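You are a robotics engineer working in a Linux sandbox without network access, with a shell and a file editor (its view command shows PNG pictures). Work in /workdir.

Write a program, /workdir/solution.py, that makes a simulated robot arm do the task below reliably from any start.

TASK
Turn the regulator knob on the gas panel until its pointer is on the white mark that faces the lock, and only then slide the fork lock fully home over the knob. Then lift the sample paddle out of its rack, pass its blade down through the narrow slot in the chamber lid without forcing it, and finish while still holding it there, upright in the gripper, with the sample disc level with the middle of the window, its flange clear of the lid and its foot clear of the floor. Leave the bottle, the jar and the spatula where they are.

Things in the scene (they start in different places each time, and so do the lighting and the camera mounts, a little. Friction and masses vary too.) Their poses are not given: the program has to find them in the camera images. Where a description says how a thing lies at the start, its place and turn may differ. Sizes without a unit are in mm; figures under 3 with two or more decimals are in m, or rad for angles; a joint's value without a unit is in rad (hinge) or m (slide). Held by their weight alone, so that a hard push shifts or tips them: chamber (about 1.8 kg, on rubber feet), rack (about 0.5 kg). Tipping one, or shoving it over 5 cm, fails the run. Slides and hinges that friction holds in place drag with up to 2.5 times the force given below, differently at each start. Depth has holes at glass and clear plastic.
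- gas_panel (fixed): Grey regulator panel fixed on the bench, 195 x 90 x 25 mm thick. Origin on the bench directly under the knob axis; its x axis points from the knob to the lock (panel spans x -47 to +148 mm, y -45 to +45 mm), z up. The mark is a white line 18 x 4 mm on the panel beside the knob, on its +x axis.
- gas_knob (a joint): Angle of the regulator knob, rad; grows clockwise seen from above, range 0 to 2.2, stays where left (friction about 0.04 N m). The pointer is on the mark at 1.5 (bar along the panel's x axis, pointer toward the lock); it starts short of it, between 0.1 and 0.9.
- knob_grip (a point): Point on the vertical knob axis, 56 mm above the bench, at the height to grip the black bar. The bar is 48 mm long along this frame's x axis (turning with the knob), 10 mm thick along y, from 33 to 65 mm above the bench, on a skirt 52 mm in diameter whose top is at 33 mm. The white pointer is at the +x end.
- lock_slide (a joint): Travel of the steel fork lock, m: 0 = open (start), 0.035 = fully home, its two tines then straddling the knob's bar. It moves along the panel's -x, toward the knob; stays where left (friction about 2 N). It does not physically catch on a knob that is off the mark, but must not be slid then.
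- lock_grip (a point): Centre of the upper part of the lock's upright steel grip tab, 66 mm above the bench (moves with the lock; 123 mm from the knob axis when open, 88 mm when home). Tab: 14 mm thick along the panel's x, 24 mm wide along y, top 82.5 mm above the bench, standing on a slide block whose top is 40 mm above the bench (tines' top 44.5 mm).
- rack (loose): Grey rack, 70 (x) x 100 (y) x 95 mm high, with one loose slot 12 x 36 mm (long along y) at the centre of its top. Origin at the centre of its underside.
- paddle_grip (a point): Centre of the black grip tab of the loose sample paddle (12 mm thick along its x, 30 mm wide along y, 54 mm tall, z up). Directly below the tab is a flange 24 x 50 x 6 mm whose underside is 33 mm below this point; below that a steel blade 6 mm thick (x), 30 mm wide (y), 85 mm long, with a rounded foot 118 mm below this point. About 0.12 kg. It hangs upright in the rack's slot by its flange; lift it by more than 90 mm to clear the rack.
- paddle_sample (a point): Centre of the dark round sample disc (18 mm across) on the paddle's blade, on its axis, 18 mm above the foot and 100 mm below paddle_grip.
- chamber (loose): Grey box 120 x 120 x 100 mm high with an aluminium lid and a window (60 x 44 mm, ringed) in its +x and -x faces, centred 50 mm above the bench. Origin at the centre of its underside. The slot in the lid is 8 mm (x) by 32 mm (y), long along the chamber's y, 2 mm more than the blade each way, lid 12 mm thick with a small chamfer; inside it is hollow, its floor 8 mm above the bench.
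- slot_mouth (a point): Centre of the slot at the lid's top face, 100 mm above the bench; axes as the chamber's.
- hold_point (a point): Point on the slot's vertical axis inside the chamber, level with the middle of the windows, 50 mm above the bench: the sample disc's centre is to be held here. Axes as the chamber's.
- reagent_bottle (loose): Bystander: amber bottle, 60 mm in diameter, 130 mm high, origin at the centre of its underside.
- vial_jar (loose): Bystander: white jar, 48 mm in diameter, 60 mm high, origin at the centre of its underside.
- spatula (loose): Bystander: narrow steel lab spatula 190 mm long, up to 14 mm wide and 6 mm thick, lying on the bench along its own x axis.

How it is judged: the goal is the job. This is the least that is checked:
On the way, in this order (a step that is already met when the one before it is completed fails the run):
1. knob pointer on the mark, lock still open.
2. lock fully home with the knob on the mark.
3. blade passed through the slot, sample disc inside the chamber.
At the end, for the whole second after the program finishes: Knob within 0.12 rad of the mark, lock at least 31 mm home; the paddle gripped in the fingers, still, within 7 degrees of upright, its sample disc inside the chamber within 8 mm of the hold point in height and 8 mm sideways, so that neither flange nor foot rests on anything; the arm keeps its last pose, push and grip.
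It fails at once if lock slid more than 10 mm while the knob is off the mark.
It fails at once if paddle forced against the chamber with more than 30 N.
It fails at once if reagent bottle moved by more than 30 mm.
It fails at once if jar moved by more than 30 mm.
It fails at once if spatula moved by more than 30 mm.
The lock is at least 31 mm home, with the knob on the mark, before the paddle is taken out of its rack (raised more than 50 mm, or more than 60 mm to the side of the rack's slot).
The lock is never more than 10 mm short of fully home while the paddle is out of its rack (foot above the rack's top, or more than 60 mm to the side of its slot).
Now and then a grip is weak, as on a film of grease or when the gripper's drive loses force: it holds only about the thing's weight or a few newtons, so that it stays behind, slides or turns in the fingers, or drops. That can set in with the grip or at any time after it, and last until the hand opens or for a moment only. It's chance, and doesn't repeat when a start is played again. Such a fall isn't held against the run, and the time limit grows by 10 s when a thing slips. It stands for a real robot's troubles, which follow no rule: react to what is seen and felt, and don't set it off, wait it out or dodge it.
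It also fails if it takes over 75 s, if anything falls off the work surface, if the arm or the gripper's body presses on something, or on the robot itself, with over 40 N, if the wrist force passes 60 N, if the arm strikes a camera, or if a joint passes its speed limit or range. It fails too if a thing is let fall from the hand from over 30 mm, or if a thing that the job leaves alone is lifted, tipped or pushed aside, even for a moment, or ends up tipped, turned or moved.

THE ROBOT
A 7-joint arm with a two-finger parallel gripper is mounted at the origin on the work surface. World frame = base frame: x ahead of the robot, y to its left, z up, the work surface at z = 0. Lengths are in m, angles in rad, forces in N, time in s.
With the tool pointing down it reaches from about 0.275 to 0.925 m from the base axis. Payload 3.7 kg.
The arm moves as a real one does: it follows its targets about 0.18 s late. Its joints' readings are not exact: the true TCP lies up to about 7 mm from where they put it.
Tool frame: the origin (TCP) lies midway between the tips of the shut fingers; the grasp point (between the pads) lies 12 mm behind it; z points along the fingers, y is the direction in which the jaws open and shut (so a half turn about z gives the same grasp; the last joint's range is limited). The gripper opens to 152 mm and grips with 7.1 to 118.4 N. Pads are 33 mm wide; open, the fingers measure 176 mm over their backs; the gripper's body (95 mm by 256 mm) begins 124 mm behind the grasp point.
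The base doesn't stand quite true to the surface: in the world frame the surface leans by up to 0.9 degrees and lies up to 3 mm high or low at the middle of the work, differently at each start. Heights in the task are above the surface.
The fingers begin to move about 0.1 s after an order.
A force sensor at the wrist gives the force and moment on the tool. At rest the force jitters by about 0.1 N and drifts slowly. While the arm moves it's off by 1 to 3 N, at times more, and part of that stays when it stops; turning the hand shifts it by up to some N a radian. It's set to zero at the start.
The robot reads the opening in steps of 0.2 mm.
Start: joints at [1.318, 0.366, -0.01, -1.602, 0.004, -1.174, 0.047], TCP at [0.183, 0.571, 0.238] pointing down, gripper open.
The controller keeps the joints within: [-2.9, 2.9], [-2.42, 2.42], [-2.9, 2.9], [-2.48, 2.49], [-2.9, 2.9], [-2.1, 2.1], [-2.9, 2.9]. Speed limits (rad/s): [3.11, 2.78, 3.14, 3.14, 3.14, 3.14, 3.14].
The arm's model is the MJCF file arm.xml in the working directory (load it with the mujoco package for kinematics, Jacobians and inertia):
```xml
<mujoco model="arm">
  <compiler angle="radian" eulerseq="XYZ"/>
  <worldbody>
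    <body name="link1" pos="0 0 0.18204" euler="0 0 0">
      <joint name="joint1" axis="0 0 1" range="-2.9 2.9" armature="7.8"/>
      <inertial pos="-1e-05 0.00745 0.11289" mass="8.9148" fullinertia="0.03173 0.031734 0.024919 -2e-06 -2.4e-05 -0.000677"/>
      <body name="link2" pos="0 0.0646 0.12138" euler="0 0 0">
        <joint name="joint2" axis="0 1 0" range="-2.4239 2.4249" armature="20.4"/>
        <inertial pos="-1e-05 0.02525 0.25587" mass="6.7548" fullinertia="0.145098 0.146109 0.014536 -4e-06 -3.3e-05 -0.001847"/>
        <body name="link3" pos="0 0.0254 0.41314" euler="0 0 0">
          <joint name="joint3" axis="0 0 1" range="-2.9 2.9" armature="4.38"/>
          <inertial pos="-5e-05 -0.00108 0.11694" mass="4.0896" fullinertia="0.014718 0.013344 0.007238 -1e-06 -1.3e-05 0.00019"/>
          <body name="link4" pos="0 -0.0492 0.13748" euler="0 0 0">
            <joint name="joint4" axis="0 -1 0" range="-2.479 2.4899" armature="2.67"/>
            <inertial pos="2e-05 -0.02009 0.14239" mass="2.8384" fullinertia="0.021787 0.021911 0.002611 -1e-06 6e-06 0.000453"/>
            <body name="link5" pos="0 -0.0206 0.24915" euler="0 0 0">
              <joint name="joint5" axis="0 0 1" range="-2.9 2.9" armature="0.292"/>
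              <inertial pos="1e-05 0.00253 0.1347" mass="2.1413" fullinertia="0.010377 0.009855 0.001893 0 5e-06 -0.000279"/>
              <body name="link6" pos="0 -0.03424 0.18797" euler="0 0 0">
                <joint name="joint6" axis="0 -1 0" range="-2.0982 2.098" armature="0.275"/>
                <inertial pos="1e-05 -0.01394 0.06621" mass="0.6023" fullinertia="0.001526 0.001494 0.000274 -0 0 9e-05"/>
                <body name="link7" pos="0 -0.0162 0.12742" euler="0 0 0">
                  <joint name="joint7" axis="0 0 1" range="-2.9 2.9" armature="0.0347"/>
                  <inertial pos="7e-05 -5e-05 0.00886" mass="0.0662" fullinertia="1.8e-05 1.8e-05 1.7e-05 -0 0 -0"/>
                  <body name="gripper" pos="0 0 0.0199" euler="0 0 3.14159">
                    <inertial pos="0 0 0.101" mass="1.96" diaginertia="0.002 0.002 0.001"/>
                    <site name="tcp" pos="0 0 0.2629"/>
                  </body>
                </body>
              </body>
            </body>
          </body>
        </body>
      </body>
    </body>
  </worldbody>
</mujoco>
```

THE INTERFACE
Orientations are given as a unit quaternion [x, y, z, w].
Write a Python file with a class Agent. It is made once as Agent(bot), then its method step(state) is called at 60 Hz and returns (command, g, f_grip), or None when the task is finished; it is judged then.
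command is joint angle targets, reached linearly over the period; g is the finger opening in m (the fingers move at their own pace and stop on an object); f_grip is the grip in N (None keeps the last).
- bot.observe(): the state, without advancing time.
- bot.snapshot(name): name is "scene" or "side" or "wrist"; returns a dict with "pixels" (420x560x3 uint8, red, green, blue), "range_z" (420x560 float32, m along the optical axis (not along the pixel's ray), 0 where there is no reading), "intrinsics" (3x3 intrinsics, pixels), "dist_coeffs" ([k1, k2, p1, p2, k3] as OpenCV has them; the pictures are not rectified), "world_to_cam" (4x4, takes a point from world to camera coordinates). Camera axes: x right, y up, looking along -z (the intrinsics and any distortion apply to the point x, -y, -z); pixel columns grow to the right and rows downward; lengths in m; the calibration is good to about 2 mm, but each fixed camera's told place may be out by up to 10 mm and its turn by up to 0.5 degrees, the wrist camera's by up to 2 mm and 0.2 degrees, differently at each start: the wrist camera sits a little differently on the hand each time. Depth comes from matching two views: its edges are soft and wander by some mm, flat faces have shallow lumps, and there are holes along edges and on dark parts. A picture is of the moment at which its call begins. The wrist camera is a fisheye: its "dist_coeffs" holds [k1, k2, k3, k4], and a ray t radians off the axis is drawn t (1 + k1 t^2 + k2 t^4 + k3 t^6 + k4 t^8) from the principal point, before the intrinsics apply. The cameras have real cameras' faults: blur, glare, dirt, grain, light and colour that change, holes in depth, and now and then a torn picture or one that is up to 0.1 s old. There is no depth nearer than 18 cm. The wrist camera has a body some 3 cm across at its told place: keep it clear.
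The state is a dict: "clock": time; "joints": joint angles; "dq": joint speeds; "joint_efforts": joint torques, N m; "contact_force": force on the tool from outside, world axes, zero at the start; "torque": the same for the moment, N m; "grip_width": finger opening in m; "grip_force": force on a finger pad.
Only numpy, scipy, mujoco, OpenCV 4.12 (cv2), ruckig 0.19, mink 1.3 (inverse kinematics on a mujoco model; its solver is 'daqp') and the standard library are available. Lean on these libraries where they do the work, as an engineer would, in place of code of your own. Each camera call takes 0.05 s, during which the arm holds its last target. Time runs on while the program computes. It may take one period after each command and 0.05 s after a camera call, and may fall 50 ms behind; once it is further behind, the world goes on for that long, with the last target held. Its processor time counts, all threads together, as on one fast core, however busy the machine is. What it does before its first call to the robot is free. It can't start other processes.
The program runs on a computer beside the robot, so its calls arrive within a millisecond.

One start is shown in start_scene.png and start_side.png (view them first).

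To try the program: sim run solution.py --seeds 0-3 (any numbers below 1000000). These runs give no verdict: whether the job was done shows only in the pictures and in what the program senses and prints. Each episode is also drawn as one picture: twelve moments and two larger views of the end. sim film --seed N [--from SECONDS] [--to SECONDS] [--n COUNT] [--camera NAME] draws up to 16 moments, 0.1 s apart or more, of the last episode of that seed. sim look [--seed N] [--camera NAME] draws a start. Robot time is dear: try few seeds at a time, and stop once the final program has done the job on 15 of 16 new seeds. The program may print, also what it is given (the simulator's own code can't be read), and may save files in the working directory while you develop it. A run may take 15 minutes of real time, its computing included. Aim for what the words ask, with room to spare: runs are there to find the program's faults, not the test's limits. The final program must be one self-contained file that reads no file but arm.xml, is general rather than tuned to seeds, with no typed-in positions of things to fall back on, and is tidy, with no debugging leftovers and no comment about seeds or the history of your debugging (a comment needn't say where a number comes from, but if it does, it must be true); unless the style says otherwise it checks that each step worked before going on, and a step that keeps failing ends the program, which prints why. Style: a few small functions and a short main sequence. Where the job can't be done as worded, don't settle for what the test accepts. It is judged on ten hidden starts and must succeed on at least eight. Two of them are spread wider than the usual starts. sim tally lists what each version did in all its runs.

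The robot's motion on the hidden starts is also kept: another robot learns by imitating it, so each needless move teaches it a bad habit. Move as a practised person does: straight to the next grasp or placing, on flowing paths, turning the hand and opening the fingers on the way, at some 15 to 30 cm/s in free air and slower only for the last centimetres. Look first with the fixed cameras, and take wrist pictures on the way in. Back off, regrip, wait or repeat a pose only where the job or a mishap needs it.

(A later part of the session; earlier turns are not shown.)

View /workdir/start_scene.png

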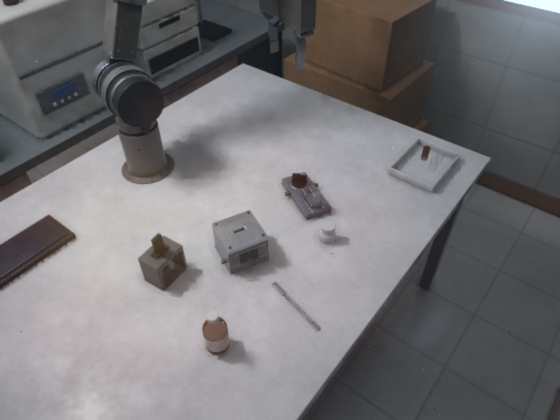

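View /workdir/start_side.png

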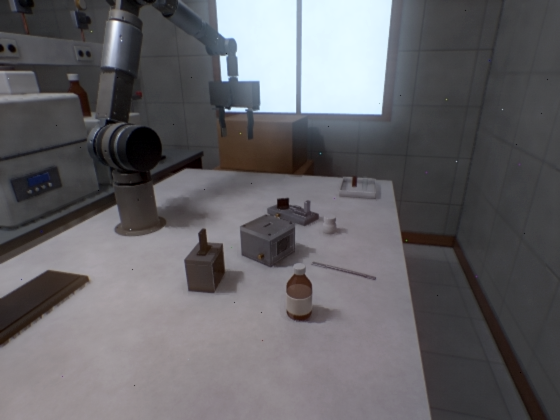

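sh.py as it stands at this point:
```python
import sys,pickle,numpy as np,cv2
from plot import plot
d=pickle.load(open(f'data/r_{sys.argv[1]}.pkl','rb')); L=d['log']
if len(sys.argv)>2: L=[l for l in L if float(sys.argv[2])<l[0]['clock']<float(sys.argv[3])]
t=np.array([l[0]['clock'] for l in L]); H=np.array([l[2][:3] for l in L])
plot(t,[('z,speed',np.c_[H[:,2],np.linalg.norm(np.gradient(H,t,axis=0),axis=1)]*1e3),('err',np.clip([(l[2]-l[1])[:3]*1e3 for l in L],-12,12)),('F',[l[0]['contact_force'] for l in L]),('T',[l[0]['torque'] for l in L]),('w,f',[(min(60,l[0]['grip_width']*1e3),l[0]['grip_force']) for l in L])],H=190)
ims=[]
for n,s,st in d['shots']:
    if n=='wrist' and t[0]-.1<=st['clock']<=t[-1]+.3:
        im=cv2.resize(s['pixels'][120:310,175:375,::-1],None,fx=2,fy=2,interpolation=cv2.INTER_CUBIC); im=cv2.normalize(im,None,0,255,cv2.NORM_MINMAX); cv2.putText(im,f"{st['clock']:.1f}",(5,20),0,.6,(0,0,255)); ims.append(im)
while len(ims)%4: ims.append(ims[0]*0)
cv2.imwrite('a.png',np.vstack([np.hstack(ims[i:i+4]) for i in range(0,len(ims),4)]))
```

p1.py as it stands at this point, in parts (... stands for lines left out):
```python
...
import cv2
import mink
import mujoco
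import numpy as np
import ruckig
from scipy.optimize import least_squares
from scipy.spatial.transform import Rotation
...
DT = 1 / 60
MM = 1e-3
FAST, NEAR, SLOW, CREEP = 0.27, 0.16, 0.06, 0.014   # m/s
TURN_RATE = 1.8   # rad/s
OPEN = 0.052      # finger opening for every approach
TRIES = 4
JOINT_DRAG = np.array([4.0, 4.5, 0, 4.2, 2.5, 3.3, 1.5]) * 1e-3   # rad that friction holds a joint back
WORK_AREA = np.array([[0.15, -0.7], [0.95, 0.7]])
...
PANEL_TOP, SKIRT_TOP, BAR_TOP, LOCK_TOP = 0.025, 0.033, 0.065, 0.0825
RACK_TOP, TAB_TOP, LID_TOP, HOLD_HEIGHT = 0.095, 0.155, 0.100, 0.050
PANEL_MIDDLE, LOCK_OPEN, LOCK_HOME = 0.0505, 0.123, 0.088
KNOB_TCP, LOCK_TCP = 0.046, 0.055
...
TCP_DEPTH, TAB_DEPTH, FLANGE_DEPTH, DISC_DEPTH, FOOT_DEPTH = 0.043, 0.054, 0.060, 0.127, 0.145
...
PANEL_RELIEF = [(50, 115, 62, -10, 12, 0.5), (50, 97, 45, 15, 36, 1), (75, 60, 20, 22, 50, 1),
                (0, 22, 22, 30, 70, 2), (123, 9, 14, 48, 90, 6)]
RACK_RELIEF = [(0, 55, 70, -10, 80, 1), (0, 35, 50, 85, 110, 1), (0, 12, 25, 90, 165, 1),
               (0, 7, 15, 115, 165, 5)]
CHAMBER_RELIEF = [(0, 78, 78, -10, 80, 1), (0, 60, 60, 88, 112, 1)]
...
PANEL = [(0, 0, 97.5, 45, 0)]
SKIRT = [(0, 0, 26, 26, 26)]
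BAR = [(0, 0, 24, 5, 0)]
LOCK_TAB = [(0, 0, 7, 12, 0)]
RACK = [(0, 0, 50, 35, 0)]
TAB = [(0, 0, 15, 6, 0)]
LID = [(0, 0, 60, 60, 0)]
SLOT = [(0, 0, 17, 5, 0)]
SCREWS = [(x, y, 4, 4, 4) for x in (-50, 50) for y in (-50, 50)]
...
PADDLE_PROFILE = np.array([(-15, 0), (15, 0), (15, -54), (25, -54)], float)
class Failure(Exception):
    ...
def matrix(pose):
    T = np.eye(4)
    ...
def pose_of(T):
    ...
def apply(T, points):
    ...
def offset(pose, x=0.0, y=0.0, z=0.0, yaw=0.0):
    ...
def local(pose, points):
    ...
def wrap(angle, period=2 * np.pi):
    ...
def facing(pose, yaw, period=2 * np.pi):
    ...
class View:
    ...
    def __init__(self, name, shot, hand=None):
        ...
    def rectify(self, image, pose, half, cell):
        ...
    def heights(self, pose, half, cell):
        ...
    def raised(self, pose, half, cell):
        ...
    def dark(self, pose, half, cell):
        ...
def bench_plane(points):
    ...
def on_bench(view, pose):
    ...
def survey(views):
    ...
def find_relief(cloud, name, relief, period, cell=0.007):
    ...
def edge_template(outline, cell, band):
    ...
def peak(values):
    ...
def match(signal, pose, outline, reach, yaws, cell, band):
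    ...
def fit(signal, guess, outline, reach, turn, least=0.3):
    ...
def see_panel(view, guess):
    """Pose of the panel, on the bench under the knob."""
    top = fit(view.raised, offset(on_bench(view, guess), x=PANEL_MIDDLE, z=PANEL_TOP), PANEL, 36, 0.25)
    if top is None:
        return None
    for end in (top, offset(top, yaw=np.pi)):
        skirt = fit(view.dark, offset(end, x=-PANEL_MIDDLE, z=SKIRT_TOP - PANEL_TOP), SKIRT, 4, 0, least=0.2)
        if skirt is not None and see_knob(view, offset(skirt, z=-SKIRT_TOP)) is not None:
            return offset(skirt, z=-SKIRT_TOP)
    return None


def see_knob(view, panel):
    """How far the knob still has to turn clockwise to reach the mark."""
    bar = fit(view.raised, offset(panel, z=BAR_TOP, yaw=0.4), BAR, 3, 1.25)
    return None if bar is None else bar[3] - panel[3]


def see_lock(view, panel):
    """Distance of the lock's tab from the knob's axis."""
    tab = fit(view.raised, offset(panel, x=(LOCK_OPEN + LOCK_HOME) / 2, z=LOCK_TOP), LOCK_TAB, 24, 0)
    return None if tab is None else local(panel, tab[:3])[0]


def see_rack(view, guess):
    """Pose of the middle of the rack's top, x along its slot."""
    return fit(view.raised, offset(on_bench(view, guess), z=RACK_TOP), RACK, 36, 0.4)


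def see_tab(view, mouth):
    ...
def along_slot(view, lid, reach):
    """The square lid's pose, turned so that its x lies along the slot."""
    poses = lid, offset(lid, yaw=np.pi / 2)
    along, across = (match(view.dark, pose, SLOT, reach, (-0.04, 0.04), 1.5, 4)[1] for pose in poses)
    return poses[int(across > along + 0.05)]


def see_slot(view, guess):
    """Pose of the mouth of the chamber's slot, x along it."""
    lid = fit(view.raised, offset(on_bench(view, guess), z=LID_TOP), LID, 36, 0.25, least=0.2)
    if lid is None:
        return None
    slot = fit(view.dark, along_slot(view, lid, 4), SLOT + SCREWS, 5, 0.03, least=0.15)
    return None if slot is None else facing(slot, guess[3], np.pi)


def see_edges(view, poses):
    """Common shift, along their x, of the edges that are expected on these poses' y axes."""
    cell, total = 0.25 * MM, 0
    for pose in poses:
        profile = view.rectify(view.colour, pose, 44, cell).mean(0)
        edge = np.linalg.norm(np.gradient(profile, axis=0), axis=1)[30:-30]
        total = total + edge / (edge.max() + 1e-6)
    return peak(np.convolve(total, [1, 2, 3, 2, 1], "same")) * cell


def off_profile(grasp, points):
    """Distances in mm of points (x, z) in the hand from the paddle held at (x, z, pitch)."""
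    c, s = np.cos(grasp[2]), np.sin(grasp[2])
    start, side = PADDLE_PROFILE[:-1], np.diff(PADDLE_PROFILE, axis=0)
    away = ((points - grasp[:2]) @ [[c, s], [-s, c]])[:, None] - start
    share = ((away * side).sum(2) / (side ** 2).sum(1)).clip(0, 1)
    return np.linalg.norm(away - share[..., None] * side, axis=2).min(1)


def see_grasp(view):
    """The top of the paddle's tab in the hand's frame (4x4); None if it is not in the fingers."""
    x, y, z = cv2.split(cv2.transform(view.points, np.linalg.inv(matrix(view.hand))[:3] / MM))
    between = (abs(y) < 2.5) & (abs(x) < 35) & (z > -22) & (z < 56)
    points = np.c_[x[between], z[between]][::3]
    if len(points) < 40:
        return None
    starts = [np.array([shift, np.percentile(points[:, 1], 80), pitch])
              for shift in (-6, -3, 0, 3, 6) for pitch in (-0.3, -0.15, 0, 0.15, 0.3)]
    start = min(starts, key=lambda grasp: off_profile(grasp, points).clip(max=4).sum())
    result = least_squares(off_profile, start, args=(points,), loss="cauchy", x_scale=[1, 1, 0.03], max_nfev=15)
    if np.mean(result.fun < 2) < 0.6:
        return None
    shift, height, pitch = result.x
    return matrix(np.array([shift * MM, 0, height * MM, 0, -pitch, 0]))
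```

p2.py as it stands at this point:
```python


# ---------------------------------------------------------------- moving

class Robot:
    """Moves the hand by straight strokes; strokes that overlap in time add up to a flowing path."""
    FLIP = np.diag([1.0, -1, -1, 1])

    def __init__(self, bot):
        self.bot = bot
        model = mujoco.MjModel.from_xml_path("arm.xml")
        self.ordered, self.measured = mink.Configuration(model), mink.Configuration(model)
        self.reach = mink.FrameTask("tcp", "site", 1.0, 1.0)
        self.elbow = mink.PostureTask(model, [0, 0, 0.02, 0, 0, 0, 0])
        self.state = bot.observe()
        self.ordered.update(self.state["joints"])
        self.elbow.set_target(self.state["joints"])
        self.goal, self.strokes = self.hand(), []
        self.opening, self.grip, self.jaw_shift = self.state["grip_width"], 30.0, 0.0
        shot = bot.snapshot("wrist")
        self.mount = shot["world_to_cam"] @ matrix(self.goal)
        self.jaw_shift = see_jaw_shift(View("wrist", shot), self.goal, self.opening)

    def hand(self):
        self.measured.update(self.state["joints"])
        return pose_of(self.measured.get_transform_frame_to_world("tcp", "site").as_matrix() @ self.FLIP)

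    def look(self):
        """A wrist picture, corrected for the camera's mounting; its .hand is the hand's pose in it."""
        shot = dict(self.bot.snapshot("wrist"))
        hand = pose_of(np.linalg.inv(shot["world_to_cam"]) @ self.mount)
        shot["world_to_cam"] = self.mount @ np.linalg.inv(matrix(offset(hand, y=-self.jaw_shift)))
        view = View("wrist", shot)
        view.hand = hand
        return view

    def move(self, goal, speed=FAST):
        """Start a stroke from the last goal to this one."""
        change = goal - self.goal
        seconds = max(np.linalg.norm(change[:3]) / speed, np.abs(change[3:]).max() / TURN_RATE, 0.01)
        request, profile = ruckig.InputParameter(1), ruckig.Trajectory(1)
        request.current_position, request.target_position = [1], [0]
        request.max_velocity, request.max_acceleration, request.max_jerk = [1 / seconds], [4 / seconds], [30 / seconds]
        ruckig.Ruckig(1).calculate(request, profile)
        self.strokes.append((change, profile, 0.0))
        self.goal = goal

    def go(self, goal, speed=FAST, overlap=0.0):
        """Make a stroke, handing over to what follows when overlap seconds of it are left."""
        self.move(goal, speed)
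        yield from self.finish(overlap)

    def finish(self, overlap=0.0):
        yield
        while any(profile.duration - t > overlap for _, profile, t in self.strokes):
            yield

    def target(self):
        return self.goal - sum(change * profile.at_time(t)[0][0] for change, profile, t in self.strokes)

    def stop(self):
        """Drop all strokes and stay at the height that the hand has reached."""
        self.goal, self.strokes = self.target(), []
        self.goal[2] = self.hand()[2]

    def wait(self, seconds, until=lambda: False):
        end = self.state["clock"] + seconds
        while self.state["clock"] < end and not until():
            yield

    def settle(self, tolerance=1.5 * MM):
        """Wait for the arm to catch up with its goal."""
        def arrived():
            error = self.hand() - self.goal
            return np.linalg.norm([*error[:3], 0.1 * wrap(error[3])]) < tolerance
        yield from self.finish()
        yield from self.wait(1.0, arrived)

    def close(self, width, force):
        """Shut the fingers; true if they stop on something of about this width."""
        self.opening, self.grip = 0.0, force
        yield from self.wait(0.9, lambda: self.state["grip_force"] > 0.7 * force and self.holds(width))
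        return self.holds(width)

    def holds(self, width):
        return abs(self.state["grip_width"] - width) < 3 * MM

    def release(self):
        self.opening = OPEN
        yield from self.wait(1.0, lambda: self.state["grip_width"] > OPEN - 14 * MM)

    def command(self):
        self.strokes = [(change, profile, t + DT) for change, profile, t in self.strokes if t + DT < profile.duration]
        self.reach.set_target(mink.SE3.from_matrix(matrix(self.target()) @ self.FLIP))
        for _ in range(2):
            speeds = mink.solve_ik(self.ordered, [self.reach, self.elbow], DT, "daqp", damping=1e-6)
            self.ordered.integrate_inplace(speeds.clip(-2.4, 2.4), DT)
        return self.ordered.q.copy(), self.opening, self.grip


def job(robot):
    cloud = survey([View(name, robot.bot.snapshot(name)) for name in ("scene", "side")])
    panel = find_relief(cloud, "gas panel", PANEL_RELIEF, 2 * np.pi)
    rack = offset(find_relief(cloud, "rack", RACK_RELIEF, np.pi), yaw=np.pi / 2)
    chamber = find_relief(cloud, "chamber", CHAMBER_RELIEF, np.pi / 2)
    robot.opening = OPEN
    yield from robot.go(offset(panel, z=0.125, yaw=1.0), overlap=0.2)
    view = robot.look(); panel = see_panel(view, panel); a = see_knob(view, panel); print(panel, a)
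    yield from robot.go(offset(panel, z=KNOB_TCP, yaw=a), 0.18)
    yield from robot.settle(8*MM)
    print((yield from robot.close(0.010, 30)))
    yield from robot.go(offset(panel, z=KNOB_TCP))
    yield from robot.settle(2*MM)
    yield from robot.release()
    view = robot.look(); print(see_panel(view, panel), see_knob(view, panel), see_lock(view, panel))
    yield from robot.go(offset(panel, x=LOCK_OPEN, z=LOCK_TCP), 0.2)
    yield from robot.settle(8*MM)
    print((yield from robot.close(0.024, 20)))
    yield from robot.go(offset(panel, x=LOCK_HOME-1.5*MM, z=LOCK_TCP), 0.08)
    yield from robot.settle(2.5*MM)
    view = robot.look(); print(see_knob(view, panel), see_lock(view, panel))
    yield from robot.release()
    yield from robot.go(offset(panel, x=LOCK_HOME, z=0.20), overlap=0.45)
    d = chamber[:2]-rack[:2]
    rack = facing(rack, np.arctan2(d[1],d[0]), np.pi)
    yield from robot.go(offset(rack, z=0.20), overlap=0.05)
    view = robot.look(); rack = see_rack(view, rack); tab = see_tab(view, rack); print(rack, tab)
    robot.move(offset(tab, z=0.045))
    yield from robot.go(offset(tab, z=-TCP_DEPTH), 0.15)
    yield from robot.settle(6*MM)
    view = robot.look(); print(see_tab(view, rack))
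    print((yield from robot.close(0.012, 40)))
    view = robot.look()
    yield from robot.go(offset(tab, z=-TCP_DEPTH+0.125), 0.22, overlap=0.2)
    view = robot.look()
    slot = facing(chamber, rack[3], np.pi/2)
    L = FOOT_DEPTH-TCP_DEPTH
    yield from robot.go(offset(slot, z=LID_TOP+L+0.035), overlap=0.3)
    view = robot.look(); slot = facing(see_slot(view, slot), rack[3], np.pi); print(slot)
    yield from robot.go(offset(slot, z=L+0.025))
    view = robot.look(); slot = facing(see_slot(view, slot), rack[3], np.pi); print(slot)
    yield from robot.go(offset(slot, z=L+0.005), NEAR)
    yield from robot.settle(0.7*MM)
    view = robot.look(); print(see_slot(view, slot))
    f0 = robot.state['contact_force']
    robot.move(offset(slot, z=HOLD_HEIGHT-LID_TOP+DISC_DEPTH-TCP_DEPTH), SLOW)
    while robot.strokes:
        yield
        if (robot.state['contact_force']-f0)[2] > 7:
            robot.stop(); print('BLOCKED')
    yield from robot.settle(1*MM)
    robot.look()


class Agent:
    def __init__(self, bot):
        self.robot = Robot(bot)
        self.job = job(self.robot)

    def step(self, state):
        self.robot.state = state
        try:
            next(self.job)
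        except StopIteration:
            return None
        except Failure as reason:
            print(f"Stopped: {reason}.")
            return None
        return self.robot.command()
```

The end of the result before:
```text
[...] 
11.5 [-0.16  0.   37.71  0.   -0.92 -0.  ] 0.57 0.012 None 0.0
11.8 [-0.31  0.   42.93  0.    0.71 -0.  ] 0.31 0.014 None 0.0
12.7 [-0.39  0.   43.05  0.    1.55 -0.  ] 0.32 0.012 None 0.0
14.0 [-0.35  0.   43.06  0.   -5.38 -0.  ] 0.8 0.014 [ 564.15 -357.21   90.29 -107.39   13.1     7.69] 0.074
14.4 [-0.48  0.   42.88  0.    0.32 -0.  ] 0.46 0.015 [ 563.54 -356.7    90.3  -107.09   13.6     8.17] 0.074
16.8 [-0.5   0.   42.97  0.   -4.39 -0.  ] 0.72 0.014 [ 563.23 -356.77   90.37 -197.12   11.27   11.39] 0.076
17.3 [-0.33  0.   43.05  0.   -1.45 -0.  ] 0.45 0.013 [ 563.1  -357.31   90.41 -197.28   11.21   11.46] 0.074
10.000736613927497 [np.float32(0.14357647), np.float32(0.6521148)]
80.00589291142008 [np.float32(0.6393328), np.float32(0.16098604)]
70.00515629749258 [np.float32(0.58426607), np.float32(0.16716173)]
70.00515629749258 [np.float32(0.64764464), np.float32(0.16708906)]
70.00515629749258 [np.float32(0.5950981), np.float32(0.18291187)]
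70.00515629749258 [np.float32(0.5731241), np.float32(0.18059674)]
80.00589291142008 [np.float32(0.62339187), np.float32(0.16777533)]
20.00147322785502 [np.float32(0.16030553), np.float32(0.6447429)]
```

```bash
cd /workdir; python - <<'E'
s=open('p1.py').read()
def rep(a,b):
    global s
    assert s.count(a)==1,a
    s=s.replace(a,b)
rep("along + 0.05","along + 0.2")
s=s[:s.index('def see_edges')]+'''def see_jaw_shift(view, opening):
    """How far along the hand's y the wrist camera sees the pads from where they are."""
    cell, total = 0.25 * MM, 0
    for side in (-1, 1):
        profile = view.rectify(view.colour, offset(view.hand, y=side * opening / 2), 44, cell).mean(1)
        edge = np.linalg.norm(np.gradient(profile, axis=0), axis=1)[30:-30]
        total = total + edge / (edge.max() + 1e-6)
    return peak(np.convolve(total, [1, 2, 3, 2, 1], "same")) * cell


'''+s[s.index('def off_profile'):]
rep('''    shift, height, pitch = result.x
''','''    shift, height, pitch = result.x
    if abs(pitch) < 0.02:   # within the noise of upright
        shift, pitch = shift - pitch * TAB_DEPTH / MM / 2, 0.0
''')
open('p1.py','w').write(s)
E
cat > p2.py <<'E'


# ---------------------------------------------------------------- moving

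class Robot:
    """Moves the hand by straight strokes; strokes that overlap in time add up to a flowing path."""
    FLIP = np.diag([1.0, -1, -1, 1])

    def __init__(self, bot):
        model = mujoco.MjModel.from_xml_path("arm.xml")
        self.ordered, self.measured = mink.Configuration(model), mink.Configuration(model)
        self.reach = mink.FrameTask("tcp", "site", 1.0, 1.0)
        self.elbow = mink.PostureTask(model, [0, 0, 0.02, 0, 0, 0, 0])
        self.bot, self.state = bot, bot.observe()
        self.ordered.update(self.state["joints"])
        self.elbow.set_target(self.state["joints"])
        self.goal, self.strokes, self.headings = self.hand(), [], np.zeros(7)
        self.opening, self.grip, self.force = self.state["grip_width"], 30.0, np.zeros(3)
        shot = bot.snapshot("wrist")
        self.mount = shot["world_to_cam"] @ matrix(self.goal)
        self.jaw_shift = see_jaw_shift(View("wrist", shot, self.goal), self.opening)

    def sense(self, state):
        self.state = state
        self.force = self.force + 0.4 * (state["contact_force"] - self.force)

    def command(self):
        """Advance the strokes by one period; each joint is led by its drag in the way it last moved."""
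        self.strokes = [(change, profile, t + DT) for change, profile, t in self.strokes if t + DT < profile.duration]
        self.reach.set_target(mink.SE3.from_matrix(matrix(self.target()) @ self.FLIP))
        speeds = mink.solve_ik(self.ordered, [self.reach, self.elbow], DT, "daqp", damping=1e-6)
        speeds /= max(1, abs(speeds).max() / 2.5)
        self.ordered.integrate_inplace(speeds, DT)
        self.headings = np.clip(self.headings + speeds * DT / 0.0006, -1, 1)
        return np.clip(self.ordered.q + JOINT_DRAG * self.headings, -2.88, 2.88), self.opening, self.grip

    def hand(self):
        self.measured.update(self.state["joints"])
        return pose_of(self.measured.get_transform_frame_to_world("tcp", "site").as_matrix() @ self.FLIP)

    def target(self):
        return self.goal - sum(change * profile.at_time(t)[0][0] for change, profile, t in self.strokes)

    def look(self):
        """A wrist picture, corrected for the camera's mounting."""
        shot = dict(self.bot.snapshot("wrist"))
        hand = pose_of(np.linalg.inv(shot["world_to_cam"]) @ self.mount)
        shot["world_to_cam"] = self.mount @ np.linalg.inv(matrix(offset(hand, y=-self.jaw_shift)))
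        return View("wrist", shot, hand)

    def find(self, see, *known):
        """What see makes of a wrist picture, taking a few more if it makes nothing of it."""
        for _ in range(3):
            found = see(self.look(), *known)
            if found is not None:
                return found
            yield from self.wait(0.15)
        return None

    def move(self, goal, speed=FAST):
        """Start a stroke from the last goal to this one."""
        change = goal - self.goal
        seconds = max(np.linalg.norm(change[:3]) / speed, np.abs(change[3:] * [1, 3, 3]).max() / TURN_RATE, 0.01)
        request, profile = ruckig.InputParameter(1), ruckig.Trajectory(1)
        request.current_position, request.target_position = [1], [0]
        request.max_velocity, request.max_acceleration, request.max_jerk = [1 / seconds], [4 / seconds], [30 / seconds]
        ruckig.Ruckig(1).calculate(request, profile)
        self.strokes.append((change, profile, 0.0))
        self.goal = goal

    def go(self, goal, speed=FAST, overlap=0.0):
        """Make a stroke, handing over to what follows when overlap seconds of it are left."""
        self.move(goal, speed)
        yield
        while self.time_left() > overlap:
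            yield

    def time_left(self):
        return max((profile.duration - t for _, profile, t in self.strokes), default=0)

    def swoop(self, goal, drop, within=15 * MM):
        """Curve down onto the goal from drop above it; hands over once the hand is nearly over it."""
        yield from self.go(offset(goal, z=drop), overlap=0.15)
        self.move(goal, drop / 0.35)
        yield from self.wait(1.0, lambda: np.linalg.norm(local(goal, self.hand()[:3])[:2]) < within)

    def halt(self):
        """Drop all strokes and stay at the height that the hand has reached."""
        self.goal, self.strokes = self.target(), []
        self.goal[2] = self.hand()[2]

    def wait(self, seconds, until=lambda: False):
        end = self.state["clock"] + seconds
        while self.state["clock"] < end and not until():
            yield

    def settle(self, x, y, z, yaw=0.05):
        """Wait for the arm to catch up with its goal, to within these mm along the hand's axes."""
        def arrived():
            hand = self.hand()
            near = (abs(local(self.goal, hand[:3])) / MM < (x, y, z)).all()
            return near and abs(wrap(hand[3] - self.goal[3])) < yaw
        yield from self.wait(self.time_left() + 0.7, arrived)

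    def close(self, width, force):
        """Shut the fingers; true if they stop on something of about this width."""
        self.opening, self.grip = 0.0, force
        yield from self.wait(0.8, lambda: self.state["grip_force"] > 0.7 * force and self.holds(width))
        return self.holds(width)

    def holds(self, width):
        return abs(self.state["grip_width"] - width) < 4 * MM

    def release(self):
        self.opening = OPEN
        yield from self.wait(1.0, lambda: self.state["grip_width"] > OPEN - 18 * MM)


# ---------------------------------------------------------------- the job

def need(found, name):
    if found is None:
        raise Failure(f"the wrist camera does not show the {name}")
    return found


def turn_knob(robot, panel):
    """Bring the pointer onto the mark. Returns the panel's pose as seen from close by."""
    robot.opening = OPEN
    panel = facing(panel, np.arctan2(panel[1], panel[0]) - 0.5)
    yield from robot.swoop(offset(panel, z=BAR_TOP + 0.03, yaw=1.0), 0.04)
    panel, angle = need((yield from robot.find(see_panel, panel)), "knob")
    for _ in range(TRIES):
        robot.move(offset(panel, z=KNOB_TCP, yaw=angle), NEAR)
        yield from robot.settle(4, 2, 8, yaw=0.1)
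        if (yield from robot.close(0.010, 20)):
            robot.move(offset(panel, z=KNOB_TCP))
            yield from robot.settle(5, 5, 5, yaw=0.02)
        yield from robot.release()
        panel, angle = need((yield from robot.find(see_panel, panel)), "knob")
        if abs(angle) < 0.06:
            return panel
        print(f"The knob is {angle:.2f} rad from the mark; gripping it again.")
    raise Failure("the knob will not come onto the mark")


def slide_lock(robot, panel):
    """Slide the lock home. The open fingers pass on either side of the fork and its tab."""
    start = place = need((yield from robot.find(see_lock, panel)), "lock")
    for attempt in range(TRIES):
        robot.move(offset(panel, x=LOCK_OPEN - (start - place), z=LOCK_TCP), 0.22)
        yield from robot.settle(5, 1.5, 3)
        if (yield from robot.close(0.024, 14 + 6 * attempt)):
            # The arm yields to the lock's drag, so it is aimed a little past the stop.
            yield from robot.go(offset(panel, x=LOCK_HOME - (4 + 2 * attempt) * MM, z=LOCK_TCP), SLOW)
            yield from robot.wait(0.4, lambda: abs(robot.state["dq"]).max() < 0.02)
        yield from robot.release()
        place = need((yield from robot.find(see_lock, panel)), "lock")
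        if start - place > LOCK_OPEN - LOCK_HOME - 2.5 * MM:
            return
        print(f"The lock has gone {(start - place) / MM:.0f} mm; gripping it again.")
    raise Failure("the lock will not go home")


def choose_sides(rack, chamber):
    """Of the two ways round to grip, the one in the wrist's range with the camera toward the chamber."""
    def cost(poses):
        twist = max(abs(pose[3] - np.arctan2(pose[1], pose[0])) for pose in poses)
        return twist + 10 * (twist > 2.6) + 2 * (local(poses[0], chamber[:3])[0] < -0.05)
    racks = [facing(offset(rack, yaw=turn), np.arctan2(rack[1], rack[0])) for turn in (0, np.pi)]
    return min(((pose, facing(chamber, pose[3], np.pi)) for pose in racks), key=cost)


def tallest_between(cloud, rack, chamber):
    """Height of what the paddle's foot has to pass over."""
    way = chamber[:2] - rack[:2]
    x, y, z = local(np.r_[rack[:2], 0, np.arctan2(way[1], way[0]), 0, 0], cloud).T
    heights = np.sort(z[(x > 0.07) & (x < np.linalg.norm(way)) & (abs(y) < 0.04)])
    return heights[:-15].max(initial=LID_TOP)


def holding(mouth, grasp, height):
    """The hand's pose that has the paddle upright over the mouth, its foot at this height above it."""
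    top = offset(mouth, z=height + FOOT_DEPTH)
    return facing(pose_of(matrix(top) @ np.linalg.inv(grasp)), mouth[3])


def secure(robot, grasp):
    """Whether the paddle is pressed firmly and still sits where it was gripped."""
    return (grasp is not None and abs(grasp[2, 3] - TCP_DEPTH) < 3 * MM and abs(grasp[0, 2]) < 0.04
            and robot.holds(0.012) and robot.state["grip_force"] > robot.grip / 2)


def grip_paddle(robot, tab):
    robot.move(offset(tab, z=-TCP_DEPTH), NEAR)
    yield from robot.settle(2, 1.5, 5)
    yield from robot.close(0.012, 45)


def regrip_paddle(robot, mouth):
    """Let the paddle down onto its flange in the slot that it is in, and grip it afresh."""
    print("The paddle has slipped; gripping it again.")
    grasp = see_grasp(robot.look())
    if grasp is not None:
        yield from lower(robot, holding(mouth, grasp, FLANGE_DEPTH - FOOT_DEPTH + MM), SLOW)
    yield from robot.release()
    yield from grip_paddle(robot, need((yield from robot.find(see_tab, mouth)), "paddle in its slot"))


def lower(robot, goal, speed, overlap=0.0):
    """Make a stroke downward; false, with the arm halted, if something resists."""
    free = robot.force[2]
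    robot.move(goal, speed)
    while robot.time_left() > overlap:
        yield
        if robot.force[2] - free > 7:
            robot.halt()
            return False
    return True


def take_paddle(robot, rack):
    """Grip the paddle and see it come up with the hand. Returns the rack's mouth and the grasp."""
    yield from robot.go(offset(robot.goal, z=TAB_TOP + 0.04 - LOCK_TCP), overlap=0.52)
    yield from robot.swoop(offset(rack, z=TAB_TOP + 0.02), 0.03)
    mouth, tab = need((yield from robot.find(see_rack, rack)), "paddle in its rack")
    yield from grip_paddle(robot, tab)
    for _ in range(TRIES):
        yield from robot.go(offset(robot.goal, z=0.06), NEAR, overlap=0.3)
        grasp = see_grasp(robot.look())
        if secure(robot, grasp):
            return mouth, grasp
        yield from robot.settle(3, 3, 3)
        yield from regrip_paddle(robot, mouth)
    raise Failure("the paddle keeps slipping as it is lifted")


def carry_paddle(robot, rack, chamber, grasp, obstacle):
    """Lift the paddle clear and bring its foot over the slot. Returns the slot's mouth and the grasp."""
    def see_both(view, guess):
        slot = see_slot(view, guess)
        return None if slot is None else (slot, see_grasp(view))

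    height = obstacle - LID_TOP + 0.03
    slot = np.r_[chamber[:2], rack[2] - RACK_TOP + LID_TOP, chamber[3], rack[4:]]
    over = holding(slot, grasp, height)
    yield from robot.go(offset(robot.goal, z=over[2] - robot.goal[2]), 0.2, overlap=0.28)
    yield from robot.go(over, overlap=0.35)
    slot, grasp = need((yield from robot.find(see_both, slot)), "chamber's slot")
    yield from robot.swoop(holding(slot, need(grasp, "paddle in the fingers"), 0.016), 0.014, within=4 * MM)
    slot, grasp = need((yield from robot.find(see_both, slot)), "chamber's slot")
    return slot, need(grasp, "paddle in the fingers")


def enter_slot(robot, slot, grasp):
    """Ease the foot through the mouth, feeling about if it lands on the lid. Returns where it went in."""
    for x, y in ((0, 0), (0, 0), (0, 2), (0, -2), (2.5, 0), (-2.5, 0), (2.5, 2), (-2.5, 2), (-2.5, -2), (2.5, -2)):
        mouth = offset(slot, x * MM, y * MM)
        robot.move(holding(mouth, grasp, 3 * MM), SLOW)
        yield from robot.settle(0.7, 0.6, 2.5, yaw=0.01)
        if (yield from lower(robot, holding(mouth, grasp, -9 * MM), CREEP, overlap=0.2)):
            return mouth, grasp
        print("The foot met the lid; trying again.")
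        robot.move(offset(robot.goal, z=10 * MM), NEAR)
        yield from robot.settle(2, 2, 2)
        slot = need((yield from robot.find(see_slot, slot)), "chamber's slot")
        grasp = need((yield from robot.find(see_grasp)), "paddle in the fingers")
    raise Failure("the blade will not enter the slot")


def hold_sample(robot, mouth, grasp):
    """Lower the disc to the middle of the window and see that it stays there."""
    foot = HOLD_HEIGHT - LID_TOP + DISC_DEPTH - FOOT_DEPTH
    for _ in range(TRIES):
        yield from lower(robot, holding(mouth, grasp, foot), SLOW)
        yield from robot.settle(3, 3, 1)
        grasp = yield from robot.find(see_grasp)
        if not secure(robot, grasp):
            yield from regrip_paddle(robot, mouth)
            grasp = need((yield from robot.find(see_grasp)), "paddle in the fingers")
        elif abs(robot.hand()[2] - holding(mouth, grasp, foot)[2]) < 3 * MM:
            return
    raise Failure("the sample will not stay level with the window")


def job(robot):
    views = [View(name, robot.bot.snapshot(name)) for name in ("scene", "side")]
    cloud = survey(views)
    panel = find_relief(cloud, "gas panel", PANEL_RELIEF, 2 * np.pi)
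    rack = offset(find_relief(cloud, "rack", RACK_RELIEF, np.pi), yaw=np.pi / 2)
    chamber = find_relief(cloud, "chamber", CHAMBER_RELIEF, np.pi / 2)
    chamber = along_slot(views[0], offset(on_bench(views[0], chamber), z=LID_TOP), 18)
    rack, chamber = choose_sides(rack, chamber)
    obstacle = tallest_between(cloud, rack, chamber)

    panel = yield from turn_knob(robot, panel)
    yield from slide_lock(robot, panel)
    rack, grasp = yield from take_paddle(robot, rack)
    slot, grasp = yield from carry_paddle(robot, rack, chamber, grasp, obstacle)
    slot, grasp = yield from enter_slot(robot, slot, grasp)
    yield from hold_sample(robot, slot, grasp)
    print("Done: the sample is held level with the window.")


class Agent:
    def __init__(self, bot):
        self.robot = Robot(bot)
        self.job = job(self.robot)

    def step(self, state):
        self.robot.sense(state)
        try:
            next(self.job)
        except StopIteration:
            return None
        except Failure as reason:
            print(f"Stopped: {reason}.")
            return None
        return self.robot.command()
E
python - <<'E'
s=open('p1.py').read()
def rep(a,b):
    global s
    assert s.count(a)==1,a
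    s=s.replace(a,b)
rep('''        if skirt is not None and see_knob(view, offset(skirt, z=-SKIRT_TOP)) is not None:
            return offset(skirt, z=-SKIRT_TOP)
''','''        bar = None if skirt is None else fit(view.raised, offset(skirt, z=BAR_TOP - SKIRT_TOP, yaw=0.4), BAR, 3, 1.25)
        if bar is not None:
            return offset(skirt, z=-SKIRT_TOP), bar[3] - skirt[3]
''')
rep('on the bench under the knob."""','on the bench under the knob, and the clockwise turn that the knob lacks."""')
s=s[:s.index('def see_knob')]+s[s.index('def see_lock'):]
rep('''x along its slot."""
    return fit(view.raised, offset(on_bench(view, guess), z=RACK_TOP), RACK, 36, 0.4)
''','''x along its slot, and that of the paddle's tab."""
    mouth = fit(view.raised, offset(on_bench(view, guess), z=RACK_TOP), RACK, 36, 0.5)
    tab = None if mouth is None else see_tab(view, mouth)
    return None if tab is None else (mouth, tab)
''')
open('p1.py','w').write(s)
E
cat >> dbg.py <<'E'
def _fmt(r):
    if isinstance(r,tuple): return ' | '.join(map(_fmt,r))
    if isinstance(r,np.ndarray):
        if r.ndim==2: return 'G'+str((pose_of(r)[[0,2,4]]*1e3).round(1))
        return str((r[:4]*[1e3,1e3,1e3,57.3]).round(1))
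    return str(r if r is None else round(float(r),4))
def _w(n):
    f=globals()[n]
    def g(*a):
        r=f(*a); print(n,_fmt(r)); return r
    globals()[n]=g
for _n in 'see_panel see_lock see_tab see_slot see_grasp tallest_between'.split(): _w(_n)
E
cat p1.py p2.py dbg.py > dev.py; sim run dev.py --seeds 0-3
```

```text
seed 0: ran (13.18 s, 0.22 s of it while the program computed)
  peaks (forces smoothed over 0.04 s; joint_speed as a share of its limit): {'wrist_N': 38.51, 'joint_speed': 0.54}
  printed:
    [0.05] tallest_between 0.1033
    [1.90] see_panel [354.5 316.4   1.8  12.5] | 0.8871
    [4.20] see_panel [353.9 316.9   2.2  12.4] | 0.0135
    [4.20] see_lock 0.1213
    [7.45] see_lock 0.0895
    [7.45] The lock has gone 32 mm; gripping it again.
    [8.60] see_lock 0.0888
    [8.60] The lock has gone 32 mm; gripping it again.
    [10.18] see_lock 0.0888
    [10.18] The lock has gone 32 mm; gripping it again.
    [11.83] see_lock 0.0889
    [11.83] The lock has gone 32 mm; gripping it again.
    [11.83] Stopped: the lock will not go home.
    [11.83] key 44580
seed 1: stopped at 15.04 s: the force at the wrist passed 60 N (15.04 s, 0.19 s of it while the program computed)
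  peaks (forces smoothed over 0.04 s; joint_speed as a share of its limit): {'wrist_N': 60.37, 'joint_speed': 0.47}
  printed:
    [0.05] tallest_between 0.1063
    [2.09] see_panel [449.1 322.1  -4.3   5.5] | 0.6397
    [4.31] see_panel None
    [4.46] see_panel [449.4 321.6  -3.6   5.5] | 0.01
    [4.46] see_lock 0.1205
    [7.71] see_lock 0.0881
    [7.71] The lock has gone 32 mm; gripping it again.
    [8.91] see_lock 0.0878
    [10.66] see_tab [ 517.5  105.4  149.9 -100.6]
    [12.97] see_grasp G[-0.1 47.5 -0. ]
    [13.47] The paddle has slipped; gripping it again.
    [13.47] see_grasp G[-0.3 47.5 -0. ]
seed 2: stopped at 14.28 s: the force at the wrist passed 60 N (14.28 s, 0.32 s of it while the program computed)
  peaks (forces smoothed over 0.04 s; joint_speed as a share of its limit): {'wrist_N': 61.13, 'joint_speed': 0.57}
  printed:
    [0.05] tallest_between 0.1073
    [2.17] see_panel [453.6 345.4  -4.   -7. ] | 1.3233
    [4.77] see_panel [453.1 345.5  -3.3  -7. ] | 0.0199
    [4.77] see_lock 0.122
    [8.02] see_lock 0.0888
    [10.07] see_tab [ 552.1    1.5  147.4 -110.9]
    [12.40] see_grasp G[-2.8 47.8 -0. ]
    [12.73] The paddle has slipped; gripping it again.
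    [12.73] see_grasp G[-2.8 47.8 -0. ]
seed 3: ran (13.52 s, 0.24 s of it while the program computed)
  peaks (forces smoothed over 0.04 s; joint_speed as a share of its limit): {'wrist_N': 32.1, 'joint_speed': 0.53}
  printed:
    [0.05] tallest_between 0.1053
    [2.29] see_panel [462.4 288.1  -7.3  27.4] | 0.8313
    [4.67] see_panel [463.7 287.7  -6.8  27.2] | 0.022
    [4.67] see_lock 0.1215
    [7.56] see_lock 0.0893
    [7.56] The lock has gone 32 mm; gripping it again.
    [8.72] see_lock 0.0891
    [8.72] The lock has gone 32 mm; gripping it again.
    [10.51] see_lock 0.0892
    [10.51] The lock has gone 32 mm; gripping it again.
    [12.18] see_lock 0.0893
    [12.18] The lock has gone 32 mm; gripping it again.
    [12.18] Stopped: the lock will not go home.
    [12.18] key 45527
seed 0 drawn, picture: /workdir/pics/film_22_0.png
seed 1 drawn, picture: /workdir/pics/film_22_1.png
seed 2 drawn, picture: /workdir/pics/film_22_2.png
seed 3 drawn, picture: /workdir/pics/film_22_3.png
4 run
```

```bash
cd /workdir; python sh.py 45527; cat > t9.py <<'E'
exec(open('ld.py').read())
d=pickle.load(open('data/r_45527.pkl','rb')); p=np.array([.4637,.2877,-.0068,27.2/57.3,0.007,0.004])
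for st,tg,h,r in d['log'][::4]:
    if 2.8<st['clock']<7.8: print(round(st['clock'],2),local(p,tg[:3])*1e3,local(p,h[:3])*1e3,st['contact_force']@matrix(p)[:3,:3],st['grip_width'].__round__(4))
E
python t9.py
```

View /workdir/a.png

View /workdir/pics/film_22_2.png

```text
2.84 [-0.73 -0.57 55.34] [ 2.66 -6.17 93.25] [ 0.84 -0.6   0.42] 0.052
2.91 [-0.85  0.38 48.95] [ 1.84 -4.74 78.43] [-0.84  0.5  -2.99] 0.052
2.98 [-0.9   0.85 46.18] [ 0.84 -3.39 65.34] [-0.3  -0.6  -2.39] 0.052
3.04 [-0.91  0.96 45.51] [-0.05 -2.28 55.38] [-1.31 -0.54 -2.15] 0.052
3.11 [-0.91  0.97 45.49] [-0.65 -1.43 48.95] [-0.91  0.95 -2.26] 0.052
3.17 [-0.91  0.97 45.49] [-1.31 -0.58 45.47] [-0.01  0.62 -1.49] 0.052
3.24 [-0.91  0.97 45.49] [-1.87  0.34 44.02] [-0.25 -0.69 -0.9 ] 0.0495
3.31 [-0.91  0.97 45.49] [-2.19  1.2  43.55] [-0.22 -0.4  -0.16] 0.038
3.38 [-0.91  0.97 45.49] [-2.51  1.89 43.29] [-0.35 -0.24 -0.52] 0.0239
3.44 [-0.91  0.97 45.49] [-0.52  0.68 43.34] [ 20.77 -42.66 -13.58] 0.0101
3.51 [-0.91  0.97 45.49] [-0.36  0.46 43.34] [  8.09 -20.77 -13.35] 0.0101
3.58 [-0.91  0.97 45.49] [-0.35  0.42 43.34] [  7.86 -20.06 -13.28] 0.0101
3.64 [-0.91  0.97 45.49] [-0.34  0.42 43.34] [  8.09 -20.49 -13.37] 0.0101
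3.71 [-0.91  0.97 45.49] [-0.35  0.41 43.34] [  8.32 -20.14 -13.6 ] 0.0101
3.77 [-0.91  0.97 45.49] [-0.33  0.41 43.34] [  8.79 -20.5  -13.21] 0.0101
3.84 [-0.91  0.97 45.49] [-0.33  0.41 43.34] [  8.75 -20.7  -13.77] 0.0101
3.91 [-0.91  0.97 45.49] [-0.32  0.41 43.34] [  9.75 -20.07 -13.56] 0.0101
3.98 [-0.91  0.97 45.49] [-0.3   0.4  43.35] [  8.75 -22.01 -13.23] 0.0101
4.04 [-0.91  0.97 45.49] [-0.28  0.4  43.35] [  9.86 -22.53 -14.45] 0.0101
4.11 [-0.91  0.97 45.49] [-0.27  0.38 43.35] [ 10.22 -22.37 -14.46] 0.0101
4.17 [-0.91  0.97 45.49] [-0.25  0.36 43.35] [ 11.   -22.54 -15.57] 0.0101
4.24 [-0.91  0.97 45.49] [-0.25  0.36 43.36] [ 10.89 -23.28 -15.76] 0.0101
4.31 [-0.91  0.97 45.49] [-0.25  0.35 43.35] [ 10.5  -23.63 -15.41] 0.0101
4.38 [-0.91  0.97 45.49] [-0.24  0.34 43.36] [ 10.19 -23.7  -15.49] 0.0101
4.44 [-0.91  0.97 45.49] [-0.25  0.35 43.35] [ 10.03 -23.34 -15.48] 0.0101
4.51 [-0.91  0.97 45.49] [-0.24  0.34 43.35] [ 10.25 -23.39 -15.55] 0.0101
4.58 [-0.91  0.97 45.49] [-0.59  1.28 43.31] [-1.39  3.88 -0.54] 0.0149
4.64 [-0.91  0.97 45.49] [-0.55  1.41 43.32] [-0.06  1.06 -0.34] 0.0274
4.81 [-0.78  0.97 45.5 ] [-1.59  1.62 42.97] [-0.22  0.24 -0.61] 0.0508
4.88 [ 0.83  0.95 45.62] [-2.04  1.82 42.63] [ 0.85  0.71 -0.38] 0.0518
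4.94 [ 5.71  0.92 46.  ] [-3.69  1.77 42.09] [-0.39  0.25 -0.43] 0.052
5.01 [14.48  0.85 46.69] [-5.74  1.53 41.46] [-2.25 -0.61 -1.3 ] 0.052
5.08 [26.83  0.76 47.65] [-3.29  2.34 41.91] [-1.77 -1.31 -0.69] 0.052
5.14 [41.12  0.66 48.76] [ 4.78  3.33 43.29] [-1.47  0.3  -0.08] 0.052
5.21 [55.75  0.55 49.9 ] [15.88  3.47 44.71] [-1.75 -0.6  -0.4 ] 0.052
5.28 [70.37  0.44 51.04] [28.13  3.26 45.7 ] [-0.4  -0.74 -0.98] 0.052
5.34 [84.98  0.34 52.17] [41.36  3.1  46.48] [-0.73 -0.18  0.16] 0.052
5.41 [98.94  0.23 53.26] [55.3   2.98 47.26] [-0.18 -0.22  0.48] 0.052
5.47 [110.4    0.15  54.15] [69.58  2.88 48.12] [ 0.08  0.42 -1.04] 0.052
5.54 [118.09   0.09  54.75] [83.6   2.8  48.94] [ 1.46 -0.66 -1.9 ] 0.052
5.61 [121.93   0.06  55.05] [96.26  2.69 49.55] [ 1.35 -0.72  0.25] 0.052
5.67 [122.93   0.06  55.13] [106.33   2.58  49.87] [ 1.33 -0.18  0.5 ] 0.052
5.74 [122.97   0.06  55.13] [113.14   2.42  50.06] [1.21 0.73 0.05] 0.052
5.81 [122.97   0.06  55.13] [117.21   1.9   50.57] [ 0.67 -0.08 -0.5 ] 0.052
5.88 [122.97   0.06  55.13] [119.56   1.14  51.46] [ 0.28  0.63 -0.57] 0.052
5.94 [122.97   0.06  55.13] [121.     0.34  52.41] [ 0.44  0.14 -0.17] 0.052
6.01 [122.97   0.06  55.13] [121.86  -0.35  52.98] [-0.36 -0.01 -0.59] 0.052
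6.08 [122.97   0.06  55.13] [122.38  -0.91  53.3 ] [-0.1  -0.33 -0.28] 0.0472
6.14 [122.97   0.06  55.13] [122.72  -1.33  53.49] [-0.15 -0.27 -0.47] 0.0347
6.21 [122.96   0.06  55.13] [122.87   0.32  53.53] [-1.45 -0.67  2.89] 0.0239
6.28 [122.67   0.06  55.13] [122.88   0.16  53.53] [-1.13  5.19  1.78] 0.0239
6.34 [121.59   0.06  55.13] [122.89   0.22  53.55] [-0.87  2.82  1.1 ] 0.0239
6.41 [119.46   0.05  55.13] [122.87   0.22  53.54] [-0.5   2.7   1.05] 0.0239
6.47 [116.29   0.05  55.13] [122.85   0.21  53.51] [1.3  3.51 6.35] 0.0239
6.54 [112.47   0.05  55.12] [122.84   0.19  53.51] [5.12 4.05 6.17] 0.0239
6.61 [108.47   0.05  55.12] [121.36   0.14  53.53] [5.78 6.91 4.03] 0.0239
6.67 [104.47   0.05  55.12] [118.33   0.06  53.55] [ 5.52 11.69  1.63] 0.0239
6.74 [100.47   0.05  55.11] [114.64   0.09  53.55] [5.54 8.6  1.  ] 0.0239
6.81 [96.47  0.05 55.11] [110.72   0.09  53.55] [5.18 8.16 0.21] 0.0239
6.88 [92.5   0.04 55.11] [106.77   0.07  53.56] [ 4.59  8.31 -0.6 ] 0.0239
6.94 [88.94  0.04 55.11] [102.8    0.06  53.56] [ 4.97  8.38 -0.71] 0.0239
7.01 [86.28  0.04 55.1 ] [98.84  0.06 53.57] [ 5.41  7.52 -1.2 ] 0.0239
7.08 [84.68  0.04 55.1 ] [95.05  0.05 53.59] [ 4.67  7.43 -1.77] 0.0239
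7.14 [84.06  0.04 55.1 ] [91.76  0.04 53.59] [ 5.06  7.61 -4.05] 0.0239
7.21 [83.97  0.04 55.1 ] [89.28  0.03 53.6 ] [ 4.74  8.02 -3.79] 0.0239
7.28 [83.97  0.04 55.1 ] [87.73  0.03 53.6 ] [ 3.95  7.79 -3.63] 0.0239
7.34 [83.97  0.04 55.1 ] [87.71  0.04 53.61] [ 7.51  6.74 -5.89] 0.0239
7.41 [83.97  0.04 55.1 ] [87.72  0.04 53.6 ] [ 7.9   7.07 -5.15] 0.0239
7.47 [83.97  0.04 55.1 ] [87.72  0.04 53.6 ] [ 8.02  7.09 -4.68] 0.0239
7.54 [83.97  0.04 55.1 ] [86.52 -0.32 53.28] [-0.47 -0.07 -0.26] 0.0317
7.66 [84.29  0.04 55.1 ] [84.51 -0.17 53.42] [-0.5  -1.11 -0.52] 0.0495
7.72 [86.25  0.04 55.1 ] [84.08  0.92 54.22] [-1.28 -0.88 -0.3 ] 0.0506
7.79 [88.99  0.04 55.11] [84.1   1.9  54.41] [-1.29  0.8  -1.59] 0.0412
```

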